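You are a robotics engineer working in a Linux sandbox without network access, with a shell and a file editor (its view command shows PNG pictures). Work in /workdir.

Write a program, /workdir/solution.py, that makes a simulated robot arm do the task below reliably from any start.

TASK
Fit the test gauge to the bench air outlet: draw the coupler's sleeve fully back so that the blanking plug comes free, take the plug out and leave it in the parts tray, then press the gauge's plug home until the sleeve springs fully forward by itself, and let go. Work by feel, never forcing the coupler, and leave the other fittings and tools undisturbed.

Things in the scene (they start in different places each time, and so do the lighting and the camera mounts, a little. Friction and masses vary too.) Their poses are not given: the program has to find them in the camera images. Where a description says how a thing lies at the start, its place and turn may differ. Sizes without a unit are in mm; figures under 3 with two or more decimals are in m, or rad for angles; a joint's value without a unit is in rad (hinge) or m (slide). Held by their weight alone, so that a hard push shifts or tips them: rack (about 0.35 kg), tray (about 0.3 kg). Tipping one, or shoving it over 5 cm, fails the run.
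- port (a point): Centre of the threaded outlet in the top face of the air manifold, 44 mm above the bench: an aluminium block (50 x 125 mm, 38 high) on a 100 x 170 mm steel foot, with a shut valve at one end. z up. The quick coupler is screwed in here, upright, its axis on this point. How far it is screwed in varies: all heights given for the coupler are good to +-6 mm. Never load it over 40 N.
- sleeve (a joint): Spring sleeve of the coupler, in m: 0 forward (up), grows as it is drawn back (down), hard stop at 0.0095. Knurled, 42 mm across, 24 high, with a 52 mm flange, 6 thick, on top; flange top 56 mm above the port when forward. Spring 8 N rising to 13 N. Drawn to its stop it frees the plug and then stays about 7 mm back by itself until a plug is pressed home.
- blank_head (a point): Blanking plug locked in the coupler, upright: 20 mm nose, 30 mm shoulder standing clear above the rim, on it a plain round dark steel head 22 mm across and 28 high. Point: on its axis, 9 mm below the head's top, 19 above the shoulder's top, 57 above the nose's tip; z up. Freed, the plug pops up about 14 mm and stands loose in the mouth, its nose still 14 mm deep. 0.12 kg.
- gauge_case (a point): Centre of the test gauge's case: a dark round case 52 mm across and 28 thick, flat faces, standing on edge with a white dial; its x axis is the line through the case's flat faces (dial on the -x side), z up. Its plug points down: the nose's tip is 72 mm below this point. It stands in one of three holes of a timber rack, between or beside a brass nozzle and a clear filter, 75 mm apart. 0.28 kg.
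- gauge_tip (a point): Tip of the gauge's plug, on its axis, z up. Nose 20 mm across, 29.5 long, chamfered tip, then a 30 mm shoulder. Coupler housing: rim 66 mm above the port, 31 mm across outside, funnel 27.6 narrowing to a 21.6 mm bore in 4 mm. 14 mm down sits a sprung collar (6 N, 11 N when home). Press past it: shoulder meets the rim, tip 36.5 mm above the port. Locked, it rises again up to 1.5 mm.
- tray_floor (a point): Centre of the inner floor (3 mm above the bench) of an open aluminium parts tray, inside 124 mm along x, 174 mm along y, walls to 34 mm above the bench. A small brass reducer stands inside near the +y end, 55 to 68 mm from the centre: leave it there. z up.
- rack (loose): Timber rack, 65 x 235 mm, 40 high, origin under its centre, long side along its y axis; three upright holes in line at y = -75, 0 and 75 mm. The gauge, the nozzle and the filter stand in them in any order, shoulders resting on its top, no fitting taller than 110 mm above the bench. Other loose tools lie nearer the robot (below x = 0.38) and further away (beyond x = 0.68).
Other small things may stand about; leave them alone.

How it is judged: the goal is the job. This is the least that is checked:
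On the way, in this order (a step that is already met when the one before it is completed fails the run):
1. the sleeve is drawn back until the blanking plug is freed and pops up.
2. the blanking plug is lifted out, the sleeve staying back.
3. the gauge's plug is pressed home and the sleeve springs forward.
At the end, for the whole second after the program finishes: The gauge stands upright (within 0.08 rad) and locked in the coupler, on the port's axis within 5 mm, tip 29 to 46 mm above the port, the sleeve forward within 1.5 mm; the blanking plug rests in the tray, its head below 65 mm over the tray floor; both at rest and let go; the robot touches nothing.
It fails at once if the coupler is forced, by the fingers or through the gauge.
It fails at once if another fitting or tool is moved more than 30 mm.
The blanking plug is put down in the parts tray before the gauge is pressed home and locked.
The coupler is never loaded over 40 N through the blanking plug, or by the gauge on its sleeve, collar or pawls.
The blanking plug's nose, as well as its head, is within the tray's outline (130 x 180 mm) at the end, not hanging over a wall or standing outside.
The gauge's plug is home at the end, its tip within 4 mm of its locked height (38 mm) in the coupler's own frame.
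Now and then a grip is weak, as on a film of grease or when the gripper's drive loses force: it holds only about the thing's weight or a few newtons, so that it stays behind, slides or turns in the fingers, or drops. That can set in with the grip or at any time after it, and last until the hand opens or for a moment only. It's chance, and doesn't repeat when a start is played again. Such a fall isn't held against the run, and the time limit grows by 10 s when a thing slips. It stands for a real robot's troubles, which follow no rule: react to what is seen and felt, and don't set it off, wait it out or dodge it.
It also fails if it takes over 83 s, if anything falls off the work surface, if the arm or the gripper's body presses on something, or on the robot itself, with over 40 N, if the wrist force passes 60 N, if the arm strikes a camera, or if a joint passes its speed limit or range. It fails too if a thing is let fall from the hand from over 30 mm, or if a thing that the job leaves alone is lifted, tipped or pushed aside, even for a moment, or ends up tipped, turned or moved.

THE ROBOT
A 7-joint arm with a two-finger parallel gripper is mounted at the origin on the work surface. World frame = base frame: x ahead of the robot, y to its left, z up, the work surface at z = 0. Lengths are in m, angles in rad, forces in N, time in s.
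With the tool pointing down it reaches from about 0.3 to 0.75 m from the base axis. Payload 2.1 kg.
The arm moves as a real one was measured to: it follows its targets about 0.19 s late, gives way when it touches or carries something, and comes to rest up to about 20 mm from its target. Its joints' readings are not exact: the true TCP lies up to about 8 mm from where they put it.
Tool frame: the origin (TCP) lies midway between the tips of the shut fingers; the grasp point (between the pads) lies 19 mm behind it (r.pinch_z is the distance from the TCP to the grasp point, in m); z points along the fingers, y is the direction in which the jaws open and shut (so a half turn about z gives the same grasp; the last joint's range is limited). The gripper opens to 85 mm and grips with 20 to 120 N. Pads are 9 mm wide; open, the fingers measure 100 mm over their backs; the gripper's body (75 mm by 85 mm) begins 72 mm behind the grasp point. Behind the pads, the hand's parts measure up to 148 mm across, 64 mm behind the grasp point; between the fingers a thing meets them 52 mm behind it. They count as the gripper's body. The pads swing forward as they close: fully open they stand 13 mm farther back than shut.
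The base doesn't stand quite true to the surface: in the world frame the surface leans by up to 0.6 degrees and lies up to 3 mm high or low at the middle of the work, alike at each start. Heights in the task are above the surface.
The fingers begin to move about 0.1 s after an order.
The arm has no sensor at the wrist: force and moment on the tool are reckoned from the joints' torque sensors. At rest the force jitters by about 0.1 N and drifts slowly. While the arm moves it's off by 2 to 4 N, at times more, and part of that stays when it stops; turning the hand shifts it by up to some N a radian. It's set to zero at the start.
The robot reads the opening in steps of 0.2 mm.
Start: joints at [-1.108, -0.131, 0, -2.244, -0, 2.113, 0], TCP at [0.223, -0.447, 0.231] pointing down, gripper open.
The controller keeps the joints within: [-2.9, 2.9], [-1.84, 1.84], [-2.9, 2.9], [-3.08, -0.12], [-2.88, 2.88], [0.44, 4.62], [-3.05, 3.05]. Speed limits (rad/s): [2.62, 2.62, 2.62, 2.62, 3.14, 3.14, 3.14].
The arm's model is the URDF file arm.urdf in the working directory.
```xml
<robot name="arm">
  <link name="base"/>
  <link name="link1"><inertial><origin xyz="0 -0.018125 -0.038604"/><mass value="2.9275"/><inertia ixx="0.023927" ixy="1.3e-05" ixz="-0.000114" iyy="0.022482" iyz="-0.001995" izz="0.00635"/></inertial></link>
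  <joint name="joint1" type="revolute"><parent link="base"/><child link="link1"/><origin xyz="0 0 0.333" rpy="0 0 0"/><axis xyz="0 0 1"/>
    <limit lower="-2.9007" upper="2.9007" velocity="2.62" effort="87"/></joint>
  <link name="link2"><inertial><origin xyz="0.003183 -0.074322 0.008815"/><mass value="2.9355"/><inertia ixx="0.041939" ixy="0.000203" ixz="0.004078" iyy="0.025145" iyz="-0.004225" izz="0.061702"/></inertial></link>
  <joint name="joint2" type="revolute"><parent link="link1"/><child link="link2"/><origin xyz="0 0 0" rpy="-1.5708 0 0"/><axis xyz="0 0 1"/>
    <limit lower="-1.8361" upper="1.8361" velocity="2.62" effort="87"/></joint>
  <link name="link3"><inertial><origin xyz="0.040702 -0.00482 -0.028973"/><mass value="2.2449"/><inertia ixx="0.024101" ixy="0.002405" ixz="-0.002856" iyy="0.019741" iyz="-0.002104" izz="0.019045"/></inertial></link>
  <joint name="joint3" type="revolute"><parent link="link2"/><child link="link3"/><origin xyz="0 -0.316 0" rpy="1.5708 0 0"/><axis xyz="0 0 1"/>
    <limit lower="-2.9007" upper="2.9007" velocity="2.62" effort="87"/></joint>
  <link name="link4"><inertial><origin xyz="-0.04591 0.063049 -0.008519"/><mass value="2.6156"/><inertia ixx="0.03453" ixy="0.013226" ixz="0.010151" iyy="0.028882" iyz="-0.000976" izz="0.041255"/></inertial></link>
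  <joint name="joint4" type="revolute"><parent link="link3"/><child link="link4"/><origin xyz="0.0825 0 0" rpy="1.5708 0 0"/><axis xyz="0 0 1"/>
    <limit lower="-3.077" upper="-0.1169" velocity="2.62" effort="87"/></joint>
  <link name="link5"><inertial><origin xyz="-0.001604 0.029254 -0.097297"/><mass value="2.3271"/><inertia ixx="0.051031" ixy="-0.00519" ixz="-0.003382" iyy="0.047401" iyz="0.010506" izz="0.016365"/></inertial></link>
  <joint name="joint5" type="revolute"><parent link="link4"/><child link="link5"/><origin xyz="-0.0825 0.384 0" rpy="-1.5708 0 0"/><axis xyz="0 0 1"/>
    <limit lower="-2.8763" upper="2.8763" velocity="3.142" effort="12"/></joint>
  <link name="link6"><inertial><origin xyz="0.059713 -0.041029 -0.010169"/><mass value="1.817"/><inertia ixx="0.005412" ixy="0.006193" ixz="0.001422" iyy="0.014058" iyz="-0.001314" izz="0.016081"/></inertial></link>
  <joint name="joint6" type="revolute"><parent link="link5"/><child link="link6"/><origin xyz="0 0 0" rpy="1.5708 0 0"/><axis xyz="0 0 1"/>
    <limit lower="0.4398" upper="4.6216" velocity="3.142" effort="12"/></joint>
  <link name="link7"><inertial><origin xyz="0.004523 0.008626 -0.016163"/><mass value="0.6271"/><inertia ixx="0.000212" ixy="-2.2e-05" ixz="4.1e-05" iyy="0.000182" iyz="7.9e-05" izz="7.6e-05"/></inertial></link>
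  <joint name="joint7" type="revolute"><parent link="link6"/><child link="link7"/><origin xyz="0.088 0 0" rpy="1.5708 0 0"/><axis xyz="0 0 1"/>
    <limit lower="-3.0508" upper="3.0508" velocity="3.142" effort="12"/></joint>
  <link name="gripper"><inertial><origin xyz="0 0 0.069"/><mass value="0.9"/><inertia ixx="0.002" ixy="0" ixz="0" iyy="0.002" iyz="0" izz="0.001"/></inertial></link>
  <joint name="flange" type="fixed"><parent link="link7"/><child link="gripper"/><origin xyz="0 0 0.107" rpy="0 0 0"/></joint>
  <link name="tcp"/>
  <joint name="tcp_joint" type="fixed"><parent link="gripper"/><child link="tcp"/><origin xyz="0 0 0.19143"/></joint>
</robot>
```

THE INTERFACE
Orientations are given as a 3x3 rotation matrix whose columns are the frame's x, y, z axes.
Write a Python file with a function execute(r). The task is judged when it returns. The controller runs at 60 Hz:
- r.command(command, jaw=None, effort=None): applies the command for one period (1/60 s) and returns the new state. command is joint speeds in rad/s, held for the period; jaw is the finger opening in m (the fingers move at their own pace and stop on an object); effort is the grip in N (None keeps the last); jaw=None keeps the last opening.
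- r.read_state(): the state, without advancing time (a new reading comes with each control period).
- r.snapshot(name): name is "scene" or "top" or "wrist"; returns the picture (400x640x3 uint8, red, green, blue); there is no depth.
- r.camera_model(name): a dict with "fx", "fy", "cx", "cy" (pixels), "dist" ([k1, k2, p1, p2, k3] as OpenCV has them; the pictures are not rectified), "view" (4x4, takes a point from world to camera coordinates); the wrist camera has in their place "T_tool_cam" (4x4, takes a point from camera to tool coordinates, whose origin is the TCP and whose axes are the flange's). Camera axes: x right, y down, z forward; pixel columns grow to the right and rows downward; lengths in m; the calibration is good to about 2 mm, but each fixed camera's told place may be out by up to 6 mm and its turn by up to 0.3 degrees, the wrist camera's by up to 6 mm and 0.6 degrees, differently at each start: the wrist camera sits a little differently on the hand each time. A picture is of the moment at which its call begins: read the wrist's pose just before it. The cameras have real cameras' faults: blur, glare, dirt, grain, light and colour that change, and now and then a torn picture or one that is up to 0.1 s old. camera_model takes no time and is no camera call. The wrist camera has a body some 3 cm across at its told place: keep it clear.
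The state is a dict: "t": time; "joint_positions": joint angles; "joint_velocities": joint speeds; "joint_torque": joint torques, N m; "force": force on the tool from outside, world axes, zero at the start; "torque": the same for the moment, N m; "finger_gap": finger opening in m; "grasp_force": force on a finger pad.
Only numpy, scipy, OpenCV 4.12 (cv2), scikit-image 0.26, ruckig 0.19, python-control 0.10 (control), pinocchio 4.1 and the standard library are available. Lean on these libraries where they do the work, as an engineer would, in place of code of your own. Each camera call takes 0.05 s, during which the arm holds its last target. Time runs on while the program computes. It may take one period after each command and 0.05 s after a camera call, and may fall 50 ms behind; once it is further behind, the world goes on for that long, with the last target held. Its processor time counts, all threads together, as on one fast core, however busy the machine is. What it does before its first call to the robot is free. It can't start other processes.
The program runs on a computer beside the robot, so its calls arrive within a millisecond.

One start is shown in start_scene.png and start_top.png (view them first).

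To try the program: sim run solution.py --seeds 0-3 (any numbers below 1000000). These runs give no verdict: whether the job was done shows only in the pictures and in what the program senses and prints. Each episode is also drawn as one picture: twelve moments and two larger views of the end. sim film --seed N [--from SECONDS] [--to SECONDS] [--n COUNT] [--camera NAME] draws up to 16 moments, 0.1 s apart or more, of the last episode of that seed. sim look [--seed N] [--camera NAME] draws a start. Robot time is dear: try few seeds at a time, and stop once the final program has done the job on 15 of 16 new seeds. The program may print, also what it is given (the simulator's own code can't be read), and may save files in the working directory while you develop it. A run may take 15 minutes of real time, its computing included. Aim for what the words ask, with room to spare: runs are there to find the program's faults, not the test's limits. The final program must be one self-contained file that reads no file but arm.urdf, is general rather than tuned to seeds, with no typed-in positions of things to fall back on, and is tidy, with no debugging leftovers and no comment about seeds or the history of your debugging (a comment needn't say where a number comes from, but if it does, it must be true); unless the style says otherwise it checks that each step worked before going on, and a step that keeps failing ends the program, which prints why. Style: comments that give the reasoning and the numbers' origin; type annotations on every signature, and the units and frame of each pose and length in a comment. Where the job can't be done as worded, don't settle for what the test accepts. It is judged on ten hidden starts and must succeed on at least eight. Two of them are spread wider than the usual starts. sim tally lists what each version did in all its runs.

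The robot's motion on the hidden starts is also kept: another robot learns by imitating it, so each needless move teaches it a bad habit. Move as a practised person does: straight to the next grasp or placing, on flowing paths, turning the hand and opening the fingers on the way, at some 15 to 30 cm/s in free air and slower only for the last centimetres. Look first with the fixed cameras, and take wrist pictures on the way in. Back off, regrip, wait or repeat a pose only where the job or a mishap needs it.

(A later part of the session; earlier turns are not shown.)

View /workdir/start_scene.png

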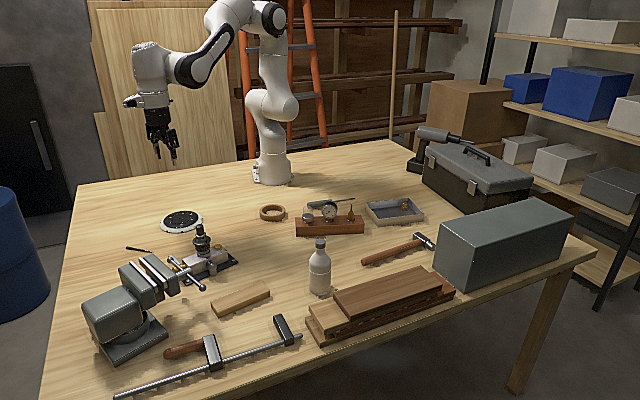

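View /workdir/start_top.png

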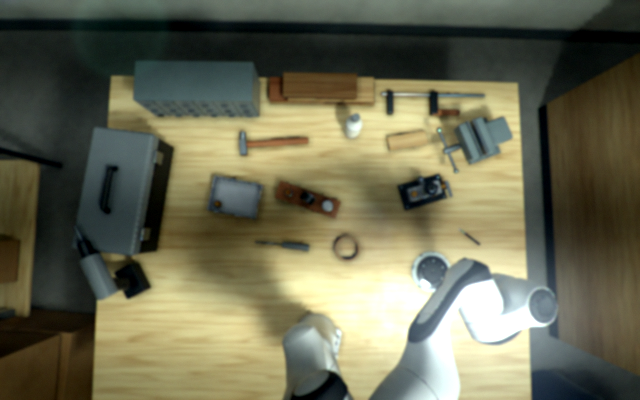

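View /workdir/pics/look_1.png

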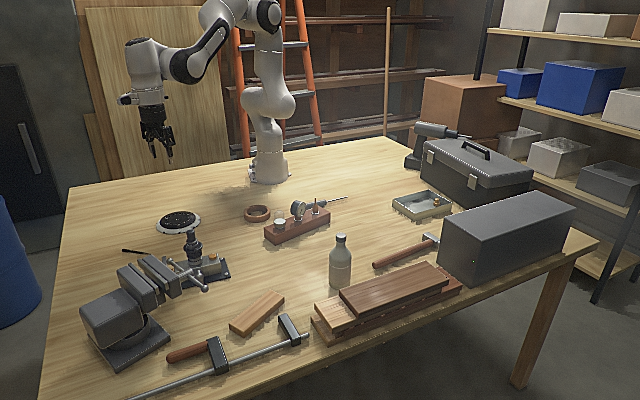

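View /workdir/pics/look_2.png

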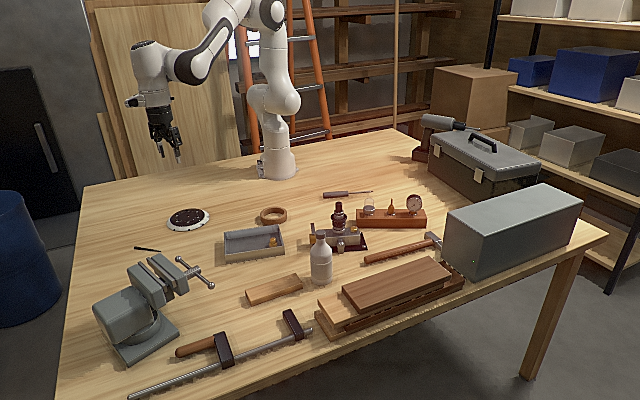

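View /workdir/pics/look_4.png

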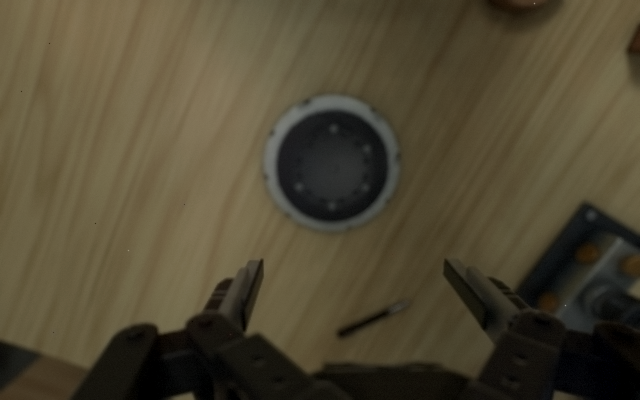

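```bash
cd /workdir; mkdir -p dev data; cat > dev/grab.py <<'E'
import numpy as np, pickle, time, os
def execute(r):
    d={'state':r.read_state(),'pinch':r.pinch_z}
    for n in ('scene','top','wrist'):
        d[n+'_m']=r.camera_model(n)
        d[n]=[r.snapshot(n) for _ in range(3 if n!='wrist' else 1)]
    k=len([f for f in os.listdir('/workdir/data') if f.startswith('g')])
    pickle.dump(d,open('/workdir/data/g_%d.pkl'%time.time_ns(),'wb'))
    np.set_printoptions(precision=4,suppress=True)
    print({k:v for k,v in d.items() if k.endswith('_m') or k in('state','pinch')}, [a for a in dir(r) if a[0]!='_'])
E
time sim run dev/grab.py --seeds 0-1; ls data pics
```

```text
seed 0: ran (1.65 s)
  peaks (forces smoothed over 0.04 s; joint_speed as a share of its limit): {'wrist_N': 0.05, 'joint_speed': 0.0}
  printed:
    {'state': {'t': 0.0, 'joint_positions': array([-1.108 , -0.1243,  0.    , -2.246 , -0.    ,  2.1121,  0.    ]), 'joint_velocities': array([-0.0036, -0.0015, -0.0027,  0.0001,  0.0016,  0.0056,  0.0003]), 'joint_torque': array([  0.1191, -27.6682,   0.0267,  24.1399,   0.6881,   2.7087,
             0.0556]), 'force': array([0., 0., 0.]), 'torque': array([-0.0019, -0.0012, -0.0028]), 'grasp_force': 0.0, 'finger_gap': 0.085481}, 'pinch': 0.0187, 'scene_m': {'fx': 385.92777777777775, 'fy': 385.7611111111111, 'cx': 319.6722222222222, 'cy': 204.13333333333333, 'dist': array([-0.0074, -0.0532, -0.0006,  0.    ,  0.0362]), 'view': array([[ 0.4344,  0.9007,  0.0051, -0.199 ],
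           [ 0.4373, -0.206 , -0.8754, -0.1247],
           [-0.7874,  0.3825, -0.4833,  1.7133],
           [ 0.    ,  0.    ,  0.    ,  1.    ]])}, 'top_m': {'fx': 334.0, 'fy': 334.0, 'cx': 324.92857142857144, 'cy': 200.92857142857142, 'dist': array([-0.0207,  0.    ,  0.    ,  0.    ,  0.    ]), 'view': array([[-0.0073, -1.    , -0.0024, -0.0257],
           [-0.9959,  0.0075, -0.0903,  0.5055],
           [ 0.0903,  0.0017, -0.9959,  1.2022],
           [ 0.    ,  0.    ,  0.    ,  1.    ]])}, 'wrist_m': {'fx': 360.14444444444445, 'fy': 361.9222222222223, 'cx': 319.5, 'cy': 199.5, 'dist': array([-0.048,  0.06 ,  0.   ,  0.   ,  0.   ]), 'T_tool_cam': array([[-0.0007,  0.9672,  0.254 , -0.0711],
           [-1.    , -0.0004, -0.0011,  0.0192],
           [-0.001 , -0.254 ,  0.9672, -0.1715],
           [ 0.    ,  0.    ,  0.    ,  1.    ]])}} ['MotionError', 'camera_model', 'command', 'pinch_z', 'read_state', 'snapshot']
seed 1: ran (1.65 s)
  peaks (forces smoothed over 0.04 s; joint_speed as a share of its limit): {'wrist_N': 0.05, 'joint_speed': 0.0}
  printed:
    {'state': {'t': 0.0, 'joint_positions': array([-1.108 , -0.1243,  0.    , -2.246 ,  0.    ,  2.1121, -0.    ]), 'joint_velocities': array([-0.0031, -0.0002,  0.0039,  0.0031,  0.002 ,  0.0029,  0.0013]), 'joint_torque': array([  0.1203, -27.6598,   0.0307,  24.1499,   0.6956,   2.7119,
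             0.0555]), 'force': array([0., 0., 0.]), 'torque': array([ 0.0028, -0.0064,  0.0019]), 'grasp_force': 0.0, 'finger_gap': 0.085481}, 'pinch': 0.0187, 'scene_m': {'fx': 385.92777777777775, 'fy': 385.7611111111111, 'cx': 319.6722222222222, 'cy': 204.13333333333333, 'dist': array([-0.0074, -0.0532, -0.0006,  0.    ,  0.0362]), 'view': array([[ 0.4523,  0.8918,  0.0093, -0.215 ],
           [ 0.414 , -0.2007, -0.8879, -0.1178],
           [-0.7899,  0.4055, -0.46  ,  1.7046],
           [ 0.    ,  0.    ,  0.    ,  1.    ]])}, 'top_m': {'fx': 334.0, 'fy': 334.0, 'cx': 324.92857142857144, 'cy': 200.92857142857142, 'dist': array([-0.0207,  0.    ,  0.    ,  0.    ,  0.    ]), 'view': array([[-0.0201, -0.9998, -0.0072, -0.0043],
           [-0.9948,  0.0207, -0.0997,  0.5018],
           [ 0.0998,  0.0051, -0.995 ,  1.2203],
           [ 0.    ,  0.    ,  0.    ,  1.    ]])}, 'wrist_m': {'fx': 360.14444444444445, 'fy': 361.9222222222223, 'cx': 319.5, 'cy': 199.5, 'dist': array([-0.048,  0.06 ,  0.   ,  0.   ,  0.   ]), 'T_tool_cam': array([[-0.0007,  0.9672,  0.254 , -0.0711],
           [-1.    , -0.0004, -0.0011,  0.0192],
           [-0.001 , -0.254 ,  0.9672, -0.1715],
           [ 0.    ,  0.    ,  0.    ,  1.    ]])}} ['MotionError', 'camera_model', 'command', 'pinch_z', 'read_state', 'snapshot']
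2 run
data:
g_1799217342454071761.pkl
g_1799217346052934790.pkl

pics:
look_1.png
look_2.png
look_3.png
look_4.png

real	0m24.652s
user	0m0.069s
sys	0m0.017s
```

```bash
cd /workdir; sed -i '/print(/d' dev/grab.py; time sim run dev/grab.py --seeds 2-23 | grep -v peaks; ls data | wc -l; ls pics
cat > dev/ortho.py <<'E'
import numpy as np,cv2,pickle,glob
def proj(m,P):
    V=m['view'];K=np.array([[m['fx'],0,m['cx']],[0,m['fy'],m['cy']],[0,0,1]])
    return cv2.projectPoints(P.reshape(-1,3).astype(float),cv2.Rodrigues(V[:3,:3])[0],V[:3,3],K,m['dist'])[0].reshape(P.shape[:-1]+(2,))
def ortho(im,m,z=0.02,res=0.002):
    xs=np.arange(0.8,0.25,-res);ys=np.arange(0.55,-0.55,-res)
    X,Y=np.meshgrid(xs,ys,indexing='ij');uv=proj(m,np.stack([X,Y,X*0+z],-1)).astype(np.float32)
    return cv2.remap(im,uv[...,0],uv[...,1],cv2.INTER_CUBIC)
if __name__=='__main__':
    D=[pickle.load(open(f,'rb')) for f in sorted(glob.glob('data/g_*'))]
    for k in range(2):
        t=[ortho(d['top'][0],d['top_m']) for d in D[12*k:12*k+12]]
        cv2.imwrite(f'o{k}.png',np.vstack([np.hstack(t[i:i+3]) for i in range(0,12,3)])[...,::-1])
        t=[cv2.resize(d['scene'][0][160:310,150:470],None,fx=2,fy=2,interpolation=cv2.INTER_CUBIC) for d in D[12*k:12*k+12]]
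        cv2.imwrite(f's{k}.png',np.vstack([np.hstack(t[i:i+3]) for i in range(0,12,3)])[...,::-1])
E
python dev/ortho.py
```

View /workdir/o0.png

View /workdir/s0.png

View /workdir/o1.png

View /workdir/s1.png

```text
seed 2: ran (1.65 s)
seed 3: ran (1.65 s)
seed 4: ran (1.65 s)
seed 5: ran (1.65 s)
seed 6: ran (1.65 s)
seed 7: ran (1.65 s)
seed 8: ran (1.65 s)
seed 9: ran (1.65 s)
seed 10: ran (1.65 s)
seed 11: ran (1.65 s)
seed 12: ran (1.65 s)
seed 13: ran (1.65 s)
seed 14: ran (1.65 s)
seed 15: ran (1.65 s)
seed 16: ran (1.65 s)
seed 17: ran (1.65 s)
seed 18: ran (1.65 s)
seed 19: ran (1.65 s)
seed 20: ran (1.65 s)
seed 21: ran (1.65 s)
seed 22: ran (1.65 s)
seed 23: ran (1.65 s)
22 run
24
look_1.png
look_2.png
look_3.png
look_4.png

real	1m39.198s
user	0m0.044s
sys	0m0.021s
```

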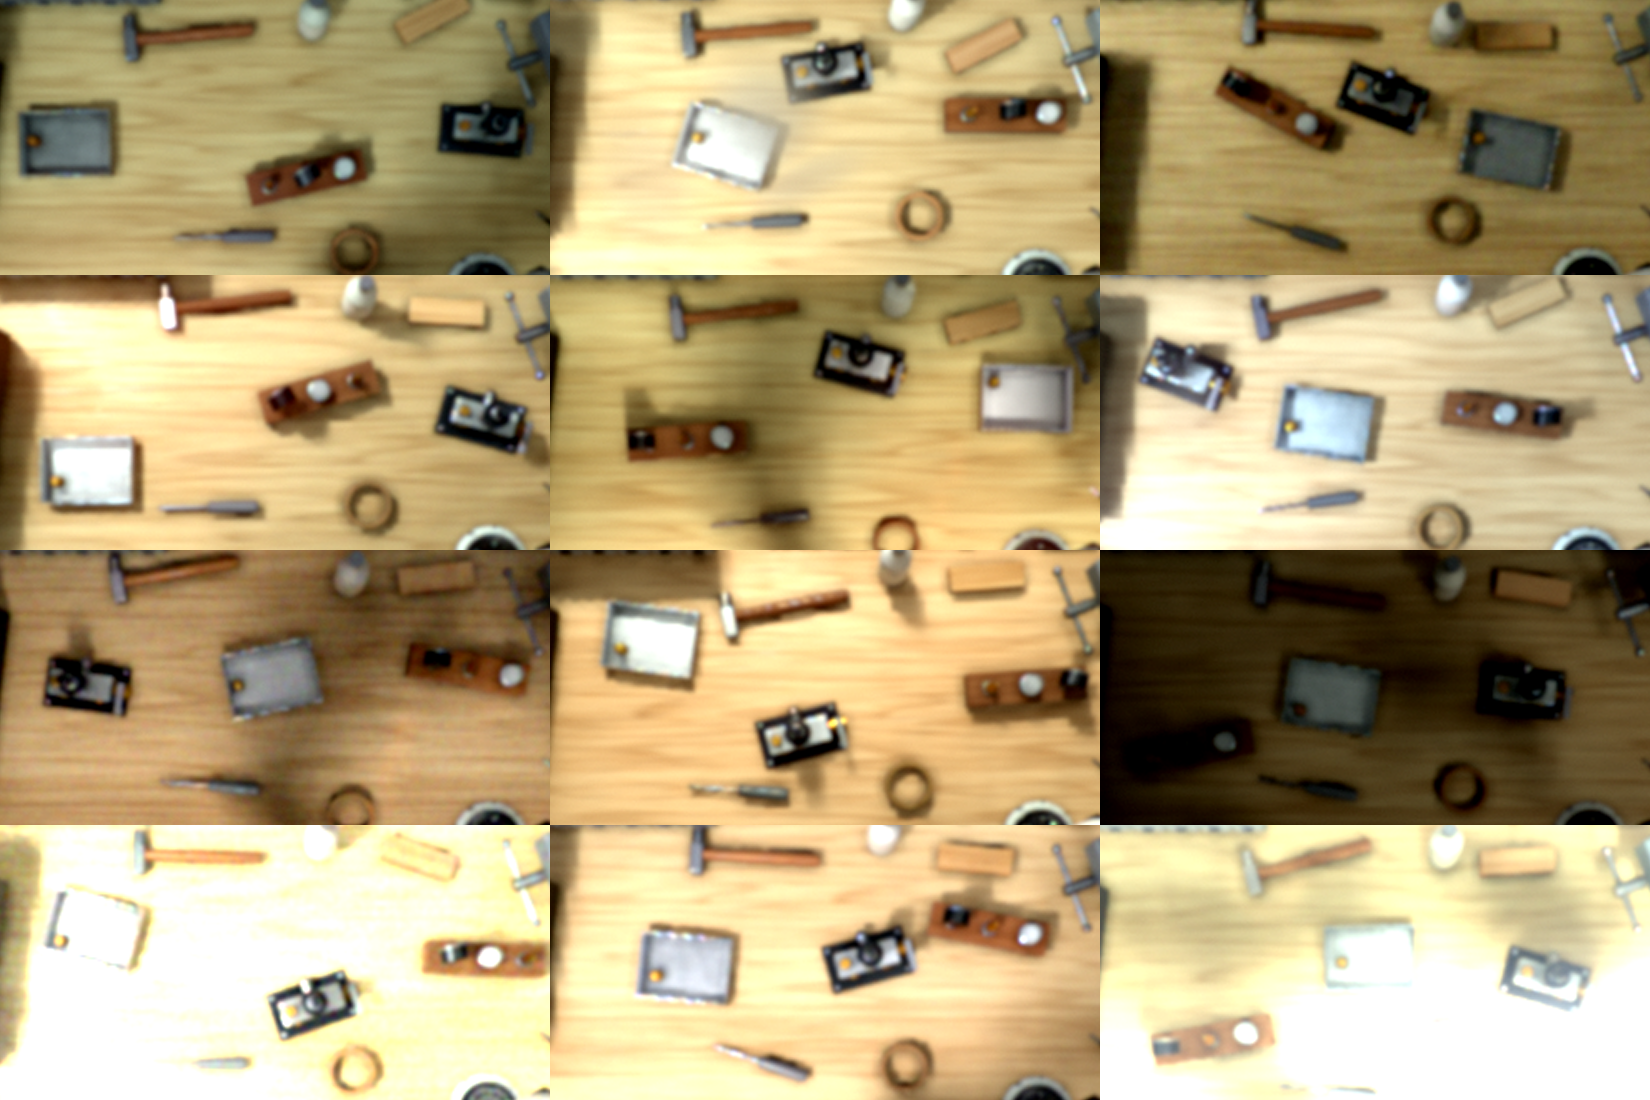

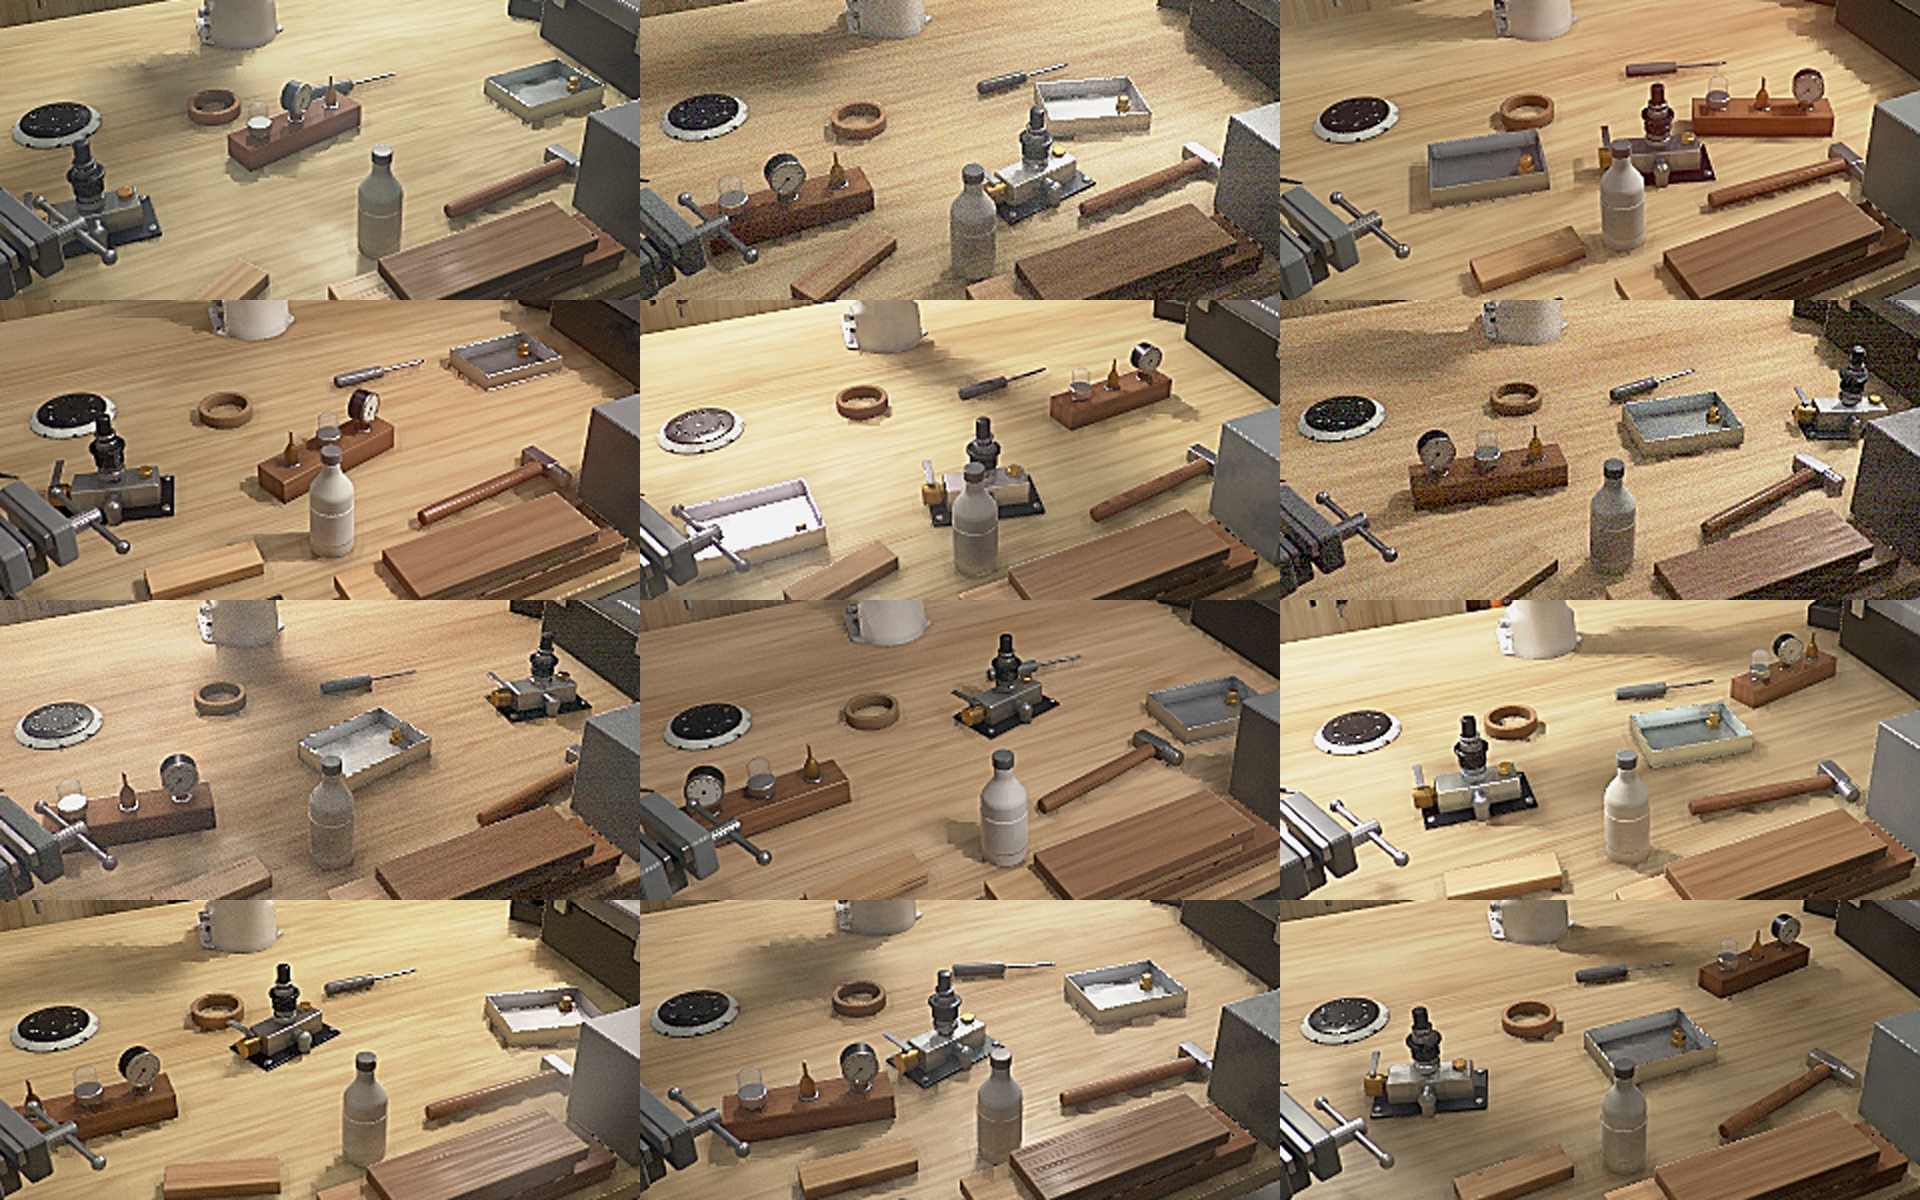

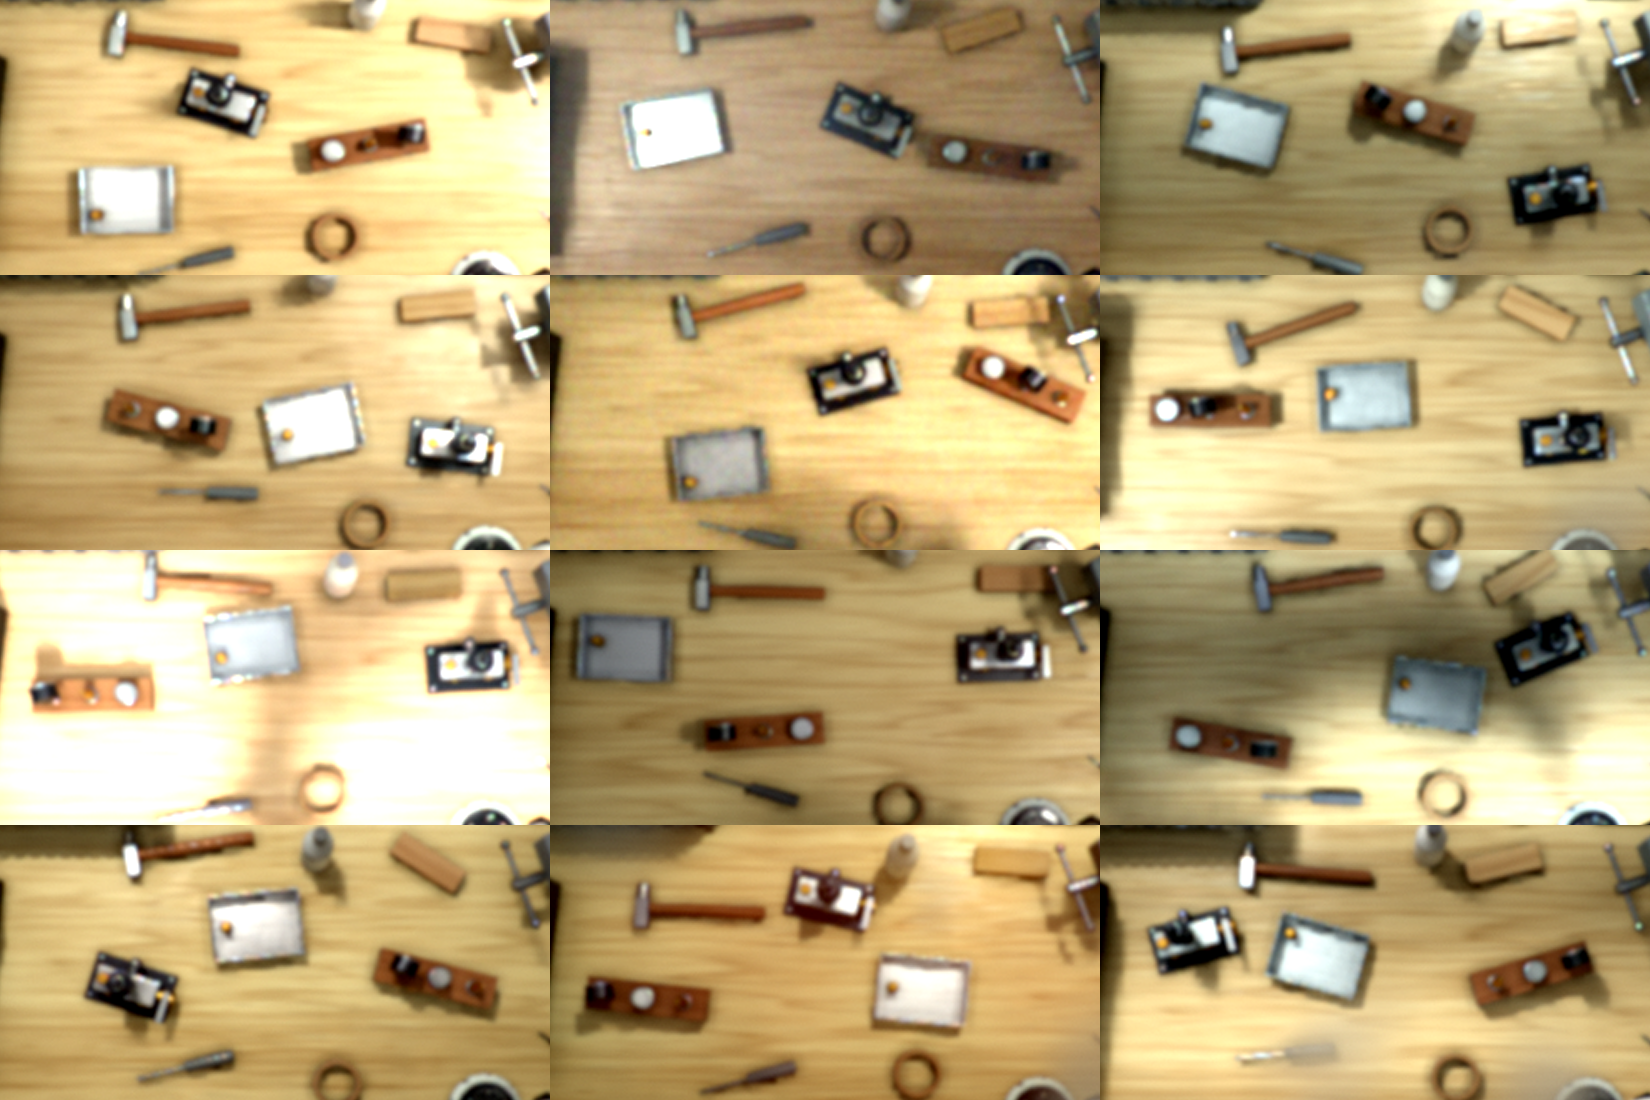

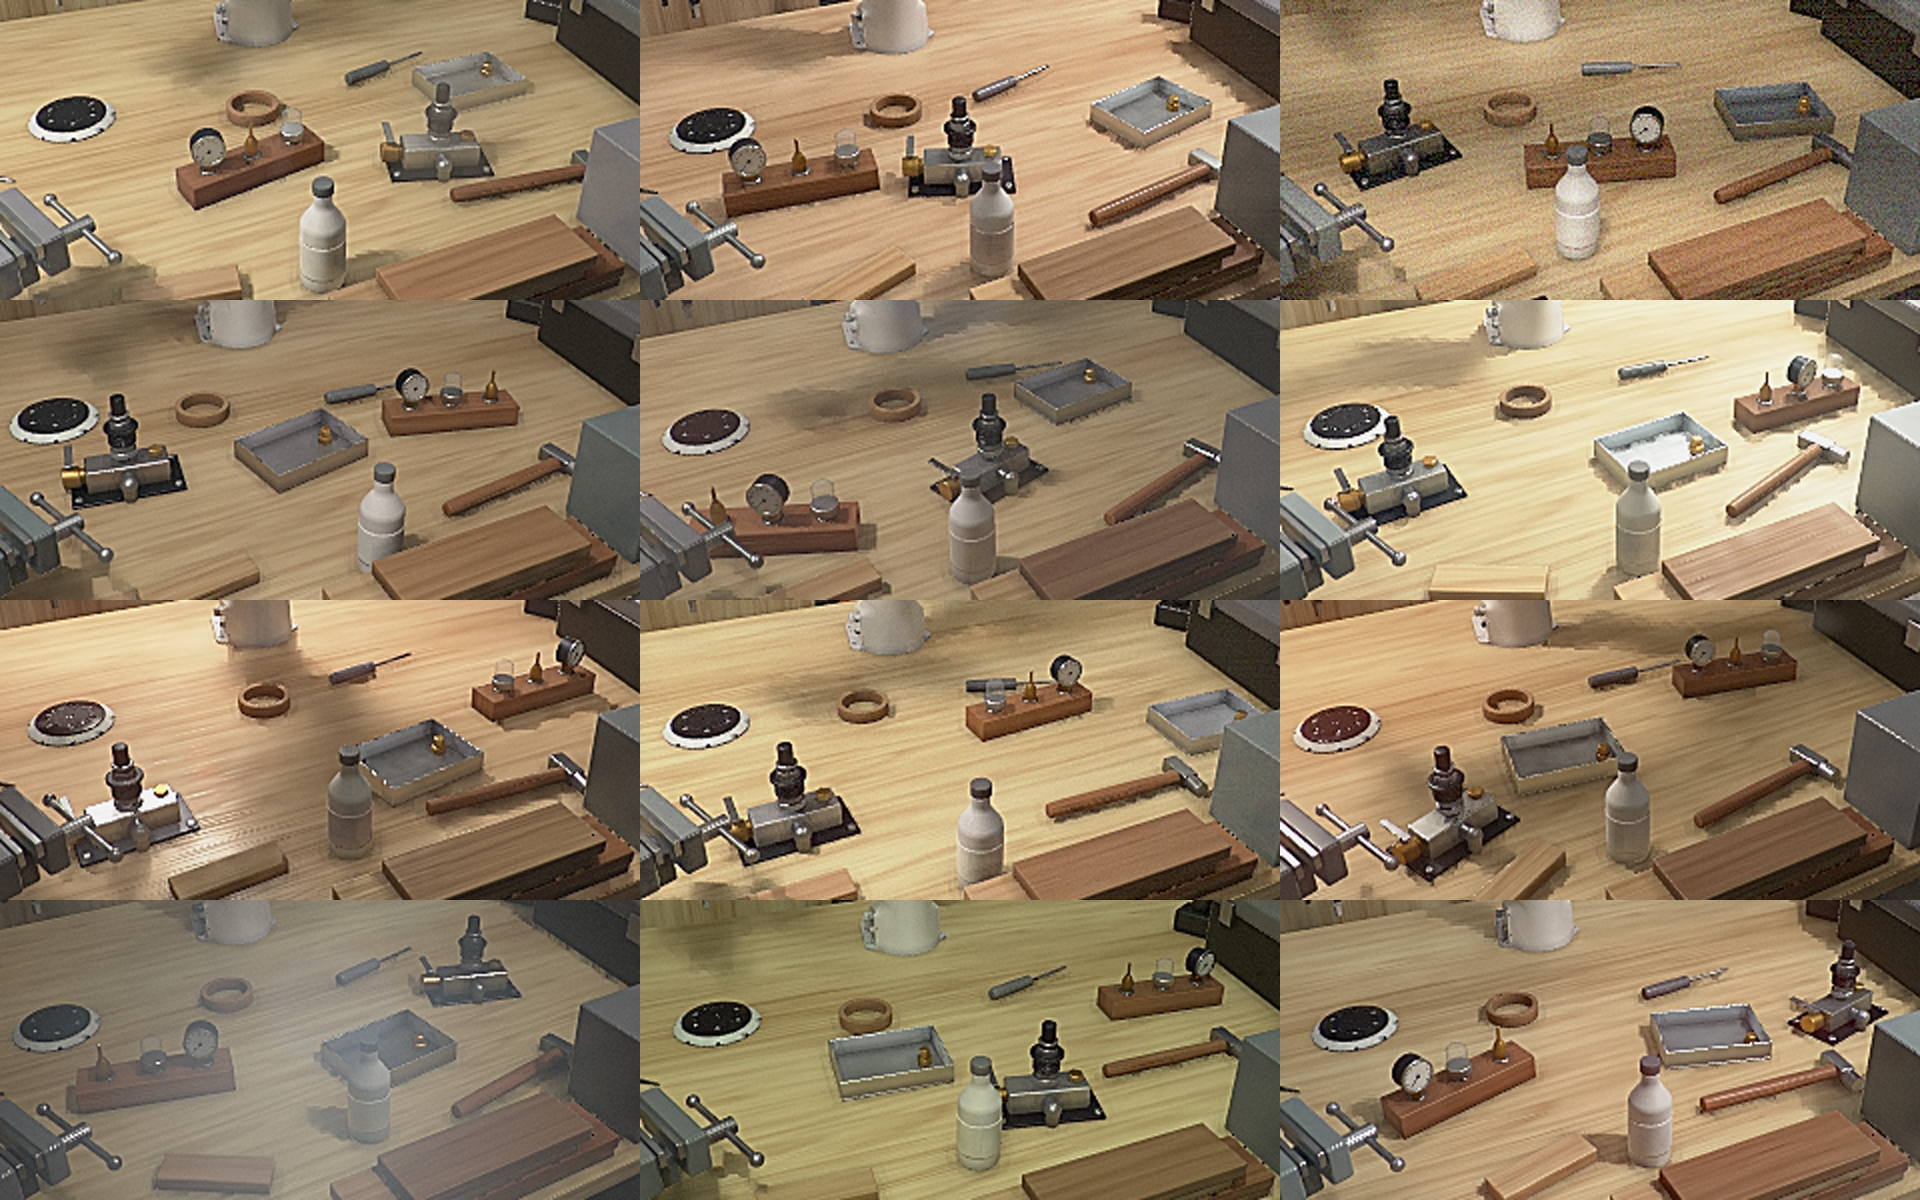

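```bash
cd /workdir; cat > dev/coarse.py <<'E'
import numpy as np,cv2,pickle,glob,time
from dataclasses import dataclass
cv2.setNumThreads(1)
class View:
    def __init__(s,image,model,world_to_cam):
        s.image=image; s.model=model; s.T=np.asarray(world_to_cam)
        s.eye=-s.T[:3,:3].T@s.T[:3,3]
        s.log=np.log(cv2.GaussianBlur(image.astype(np.float32),(0,0),0.8)+8.0)
    def project(s,P):
        c=P@s.T[:3,:3].T+s.T[:3,3]; m=s.model
        x,y=c[...,0]/c[...,2],c[...,1]/c[...,2]; k1,k2,p1,p2,k3=m['dist']
        r2=x*x+y*y; g=1+r2*(k1+r2*(k2+r2*k3))
        return np.stack([m['fx']*(x*g+2*p1*x*y+p2*(r2+2*x*x))+m['cx'],m['fy']*(y*g+p1*(r2+2*y*y)+2*p2*x*y)+m['cy']],-1)
    def sample(s,P,img=None):
        uv=s.project(P).astype(np.float32); sh=uv.shape[:-1]; uv=uv.reshape(-1,sh[-1],2)
        o=cv2.remap(s.log if img is None else img,uv,None,cv2.INTER_LINEAR,borderMode=cv2.BORDER_REPLICATE)
        return o.reshape(sh+o.shape[2:])
BOX={'man':(0.100,0.170,0.006,(-0.9,-0.2,0.6)),'rack':(0.065,0.235,0.040,(1.2,-2.0,0.3)),'tray':(0.130,0.180,0.034,(-1.6,0,1.6))}
RES=0.004
XS=np.arange(0.22,0.85,RES);YS=np.arange(-0.62,0.62,RES)
def find_box(views,box):
    w,l,h,col=box
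    X,Y=np.meshgrid(XS,YS,indexing='ij')
    maps=[[v.sample(np.stack([X,Y,X*0+z],-1))@np.float32(col) for z in (0,h)] for v in views]
    size=(len(YS),len(XS))
    def shift(m,d): return cv2.warpAffine(m,np.float32([[1,0,-d[1]/RES],[0,1,-d[0]/RES]]),size,borderMode=cv2.BORDER_REPLICATE)
    yaws=np.radians(np.arange(-90,90,5)); out=[]
    for yaw in yaws:
        ex=np.array([np.cos(yaw),np.sin(yaw)]);ey=np.array([-ex[1],ex[0]])
        tot=0
        for n,t,half,length,k in ((ex,ey,w/2,l,3),(ey,ex,l/2,w,2)):
            ker=np.zeros((25,25),np.float32); seg=0.9*length/k
            for s_ in np.linspace(-.5,.5,15)*seg:
                for sg in (1,-1):
                    p=(s_*t-sg*0.005*n)/RES+12; ker[int(round(p[0])),int(round(p[1]))]+=sg/15
            e=[[np.tanh(cv2.filter2D(m,-1,ker)/0.25) for m in mm] for mm in maps]
            for sg in (1,-1):
                side=sum(np.where(sg*((v.eye[0]-X)*n[0]+(v.eye[1]-Y)*n[1])>0,a,b) for v,(a,b) in zip(views,e))*sg
                for j in range(k): tot=tot+shift(side,sg*n*half+t*(j-(k-1)/2)*seg)
        out.append(tot/(10*len(views)))
    S=np.array(out); S[:,(XS<0.36)|(XS>0.72)]=-1; S[:,:,np.abs(YS)>0.5]=-1
    res=[]
    for _ in range(3):
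        k,i,j=np.unravel_index(S.argmax(),S.shape); res.append((XS[i],YS[j],yaws[k],S[k,i,j]))
        S[:,np.hypot(X-XS[i],Y-YS[j])<0.1]=-1
    return res
if __name__=='__main__':
    from ortho import ortho
    D=[pickle.load(open(f,'rb')) for f in sorted(glob.glob('data/g_*'))]
    T=[]
    for s,d in enumerate(D):
        t0=time.time()
        V=[View(np.median(d[n],0),d[n+'_m'],d[n+'_m']['view']) for n in('top','scene')]
        im=ortho(d['top'][0],d['top_m']); line=''
        for (n,b),c in zip(BOX.items(),((255,0,0),(0,255,0),(0,0,255))):
            r=find_box(V,b); x,y,a,sc=r[0]; line+=f'{n} {x:.3f} {y:6.3f} {a:5.2f} {sc:.2f}/{r[1][3]:.2f} | '
            R=np.array([[np.cos(a),-np.sin(a)],[np.sin(a),np.cos(a)]]); P=np.array([[1,1],[1,-1],[-1,-1],[-1,1]])*[b[0]/2,b[1]/2]@R.T+[x,y]
            cv2.polylines(im,[np.int32(np.c_[(0.55-P[:,1]),(0.8-P[:,0])]/0.002)],True,c)
        print(s,line,round(time.time()-t0,2)); T.append(im)
    cv2.imwrite('o0.png',np.vstack([np.hstack(T[i:i+4]) for i in range(0,24,4)])[...,::-1])
E
python dev/coarse.py
```

View /workdir/o0.png

```text
0 man 0.544 -0.428  0.17 0.56/0.32 | rack 0.452 -0.068  0.17 0.66/0.40 | tray 0.516  0.420  0.09 0.57/0.48 |  15.09
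1 man 0.652  0.000  0.17 0.48/0.29 | rack 0.568 -0.356  0.09 0.68/0.44 | tray 0.632 -0.008  0.09 0.38/0.35 |  15.16
2 man 0.604 -0.016 -0.26 0.67/0.43 | rack 0.580  0.196 -0.44 0.87/0.50 | tray 0.504 -0.264 -0.17 0.81/0.54 |  15.19
3 man 0.520 -0.412 -0.17 0.72/0.30 | rack 0.568 -0.084  0.26 0.79/0.47 | tray 0.412  0.380  0.09 0.71/0.46 |  14.29
4 man 0.624 -0.068 -0.26 0.72/0.33 | rack 0.464  0.276  0.09 0.75/0.42 | tray 0.552 -0.400 -0.09 0.68/0.38 |  15.52
5 man 0.608  0.384 -0.44 0.53/0.36 | rack 0.524 -0.256 -0.17 0.82/0.42 | tray 0.500  0.100 -0.09 0.74/0.39 |  14.34
6 man 0.528  0.384 -0.17 0.73/0.31 | rack 0.564 -0.384 -0.17 0.68/0.38 | tray 0.544  0.008  0.17 0.72/0.43 |  14.23
7 man 0.428  0.052  0.26 0.70/0.36 | rack 0.528 -0.396  0.09 0.68/0.42 | tray 0.620  0.352 -0.09 0.74/0.46 |  14.96
8 man 0.520 -0.292 -0.17 0.69/0.45 | rack 0.716  0.100 -0.09 0.55/0.49 | tray 0.516  0.084 -0.09 0.70/0.47 |  13.95
9 man 0.440 -0.076  0.35 0.57/0.26 | rack 0.532 -0.416 -0.09 0.69/0.47 | tray 0.420 -0.092  0.35 0.40/0.34 |  14.17
10 man 0.536 -0.084  0.26 0.70/0.28 | rack 0.596 -0.324 -0.17 0.76/0.42 | tray 0.516  0.284 -0.09 0.68/0.40 |  14.15
11 man 0.496 -0.344 -0.26 0.65/0.26 | rack 0.372  0.320  0.17 0.82/0.36 | tray 0.536  0.008  0.09 0.50/0.38 |  14.34
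12 man 0.604  0.100 -0.35 0.64/0.28 | rack 0.516 -0.188  0.17 0.70/0.34 | tray 0.404  0.292  0.09 0.54/0.43 |  14.87
13 man 0.560 -0.088 -0.35 0.75/0.29 | rack 0.484 -0.328 -0.17 0.79/0.40 | tray 0.544  0.300  0.17 0.65/0.43 |  14.9
14 man 0.412 -0.360  0.26 0.75/0.39 | rack 0.572 -0.080 -0.26 0.77/0.41 | tray 0.548  0.276 -0.26 0.73/0.43 |  15.05
15 man 0.460 -0.356 -0.17 0.72/0.38 | rack 0.512  0.208 -0.26 0.72/0.39 | tray 0.504 -0.076  0.17 0.66/0.45 |  14.65
16 man 0.588 -0.056  0.26 0.61/0.34 | rack 0.588 -0.388 -0.44 0.55/0.32 | tray 0.428  0.212  0.09 0.71/0.32 |  14.46
17 man 0.472 -0.388 -0.09 0.60/0.31 | rack 0.536  0.324  0.00 0.56/0.44 | tray 0.560  0.020  0.09 0.61/0.39 |  14.34
18 man 0.576 -0.388  0.09 0.50/0.33 | rack 0.516  0.364  0.09 0.71/0.44 | tray 0.616  0.044  0.17 0.64/0.38 |  14.45
19 man 0.588 -0.356  0.09 0.71/0.27 | rack 0.432  0.120  0.09 0.81/0.46 | tray 0.600  0.396 -0.09 0.67/0.47 |  14.39
20 man 0.608 -0.332  0.35 0.66/0.34 | rack 0.420  0.288 -0.17 0.89/0.44 | tray 0.516 -0.116 -0.17 0.73/0.46 |  13.86
21 man 0.480  0.288 -0.26 0.68/0.31 | rack 0.488 -0.324 -0.26 0.67/0.29 | tray 0.596  0.032  0.09 0.71/0.37 |  14.08
22 man 0.656 -0.004 -0.26 0.58/0.33 | rack 0.452  0.360 -0.09 0.87/0.46 | tray 0.472 -0.188 -0.09 0.81/0.43 |  14.4
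23 man 0.568  0.368  0.26 0.72/0.34 | rack 0.504 -0.304  0.26 0.88/0.43 | tray 0.536  0.120 -0.26 0.80/0.36 |  14.24
```

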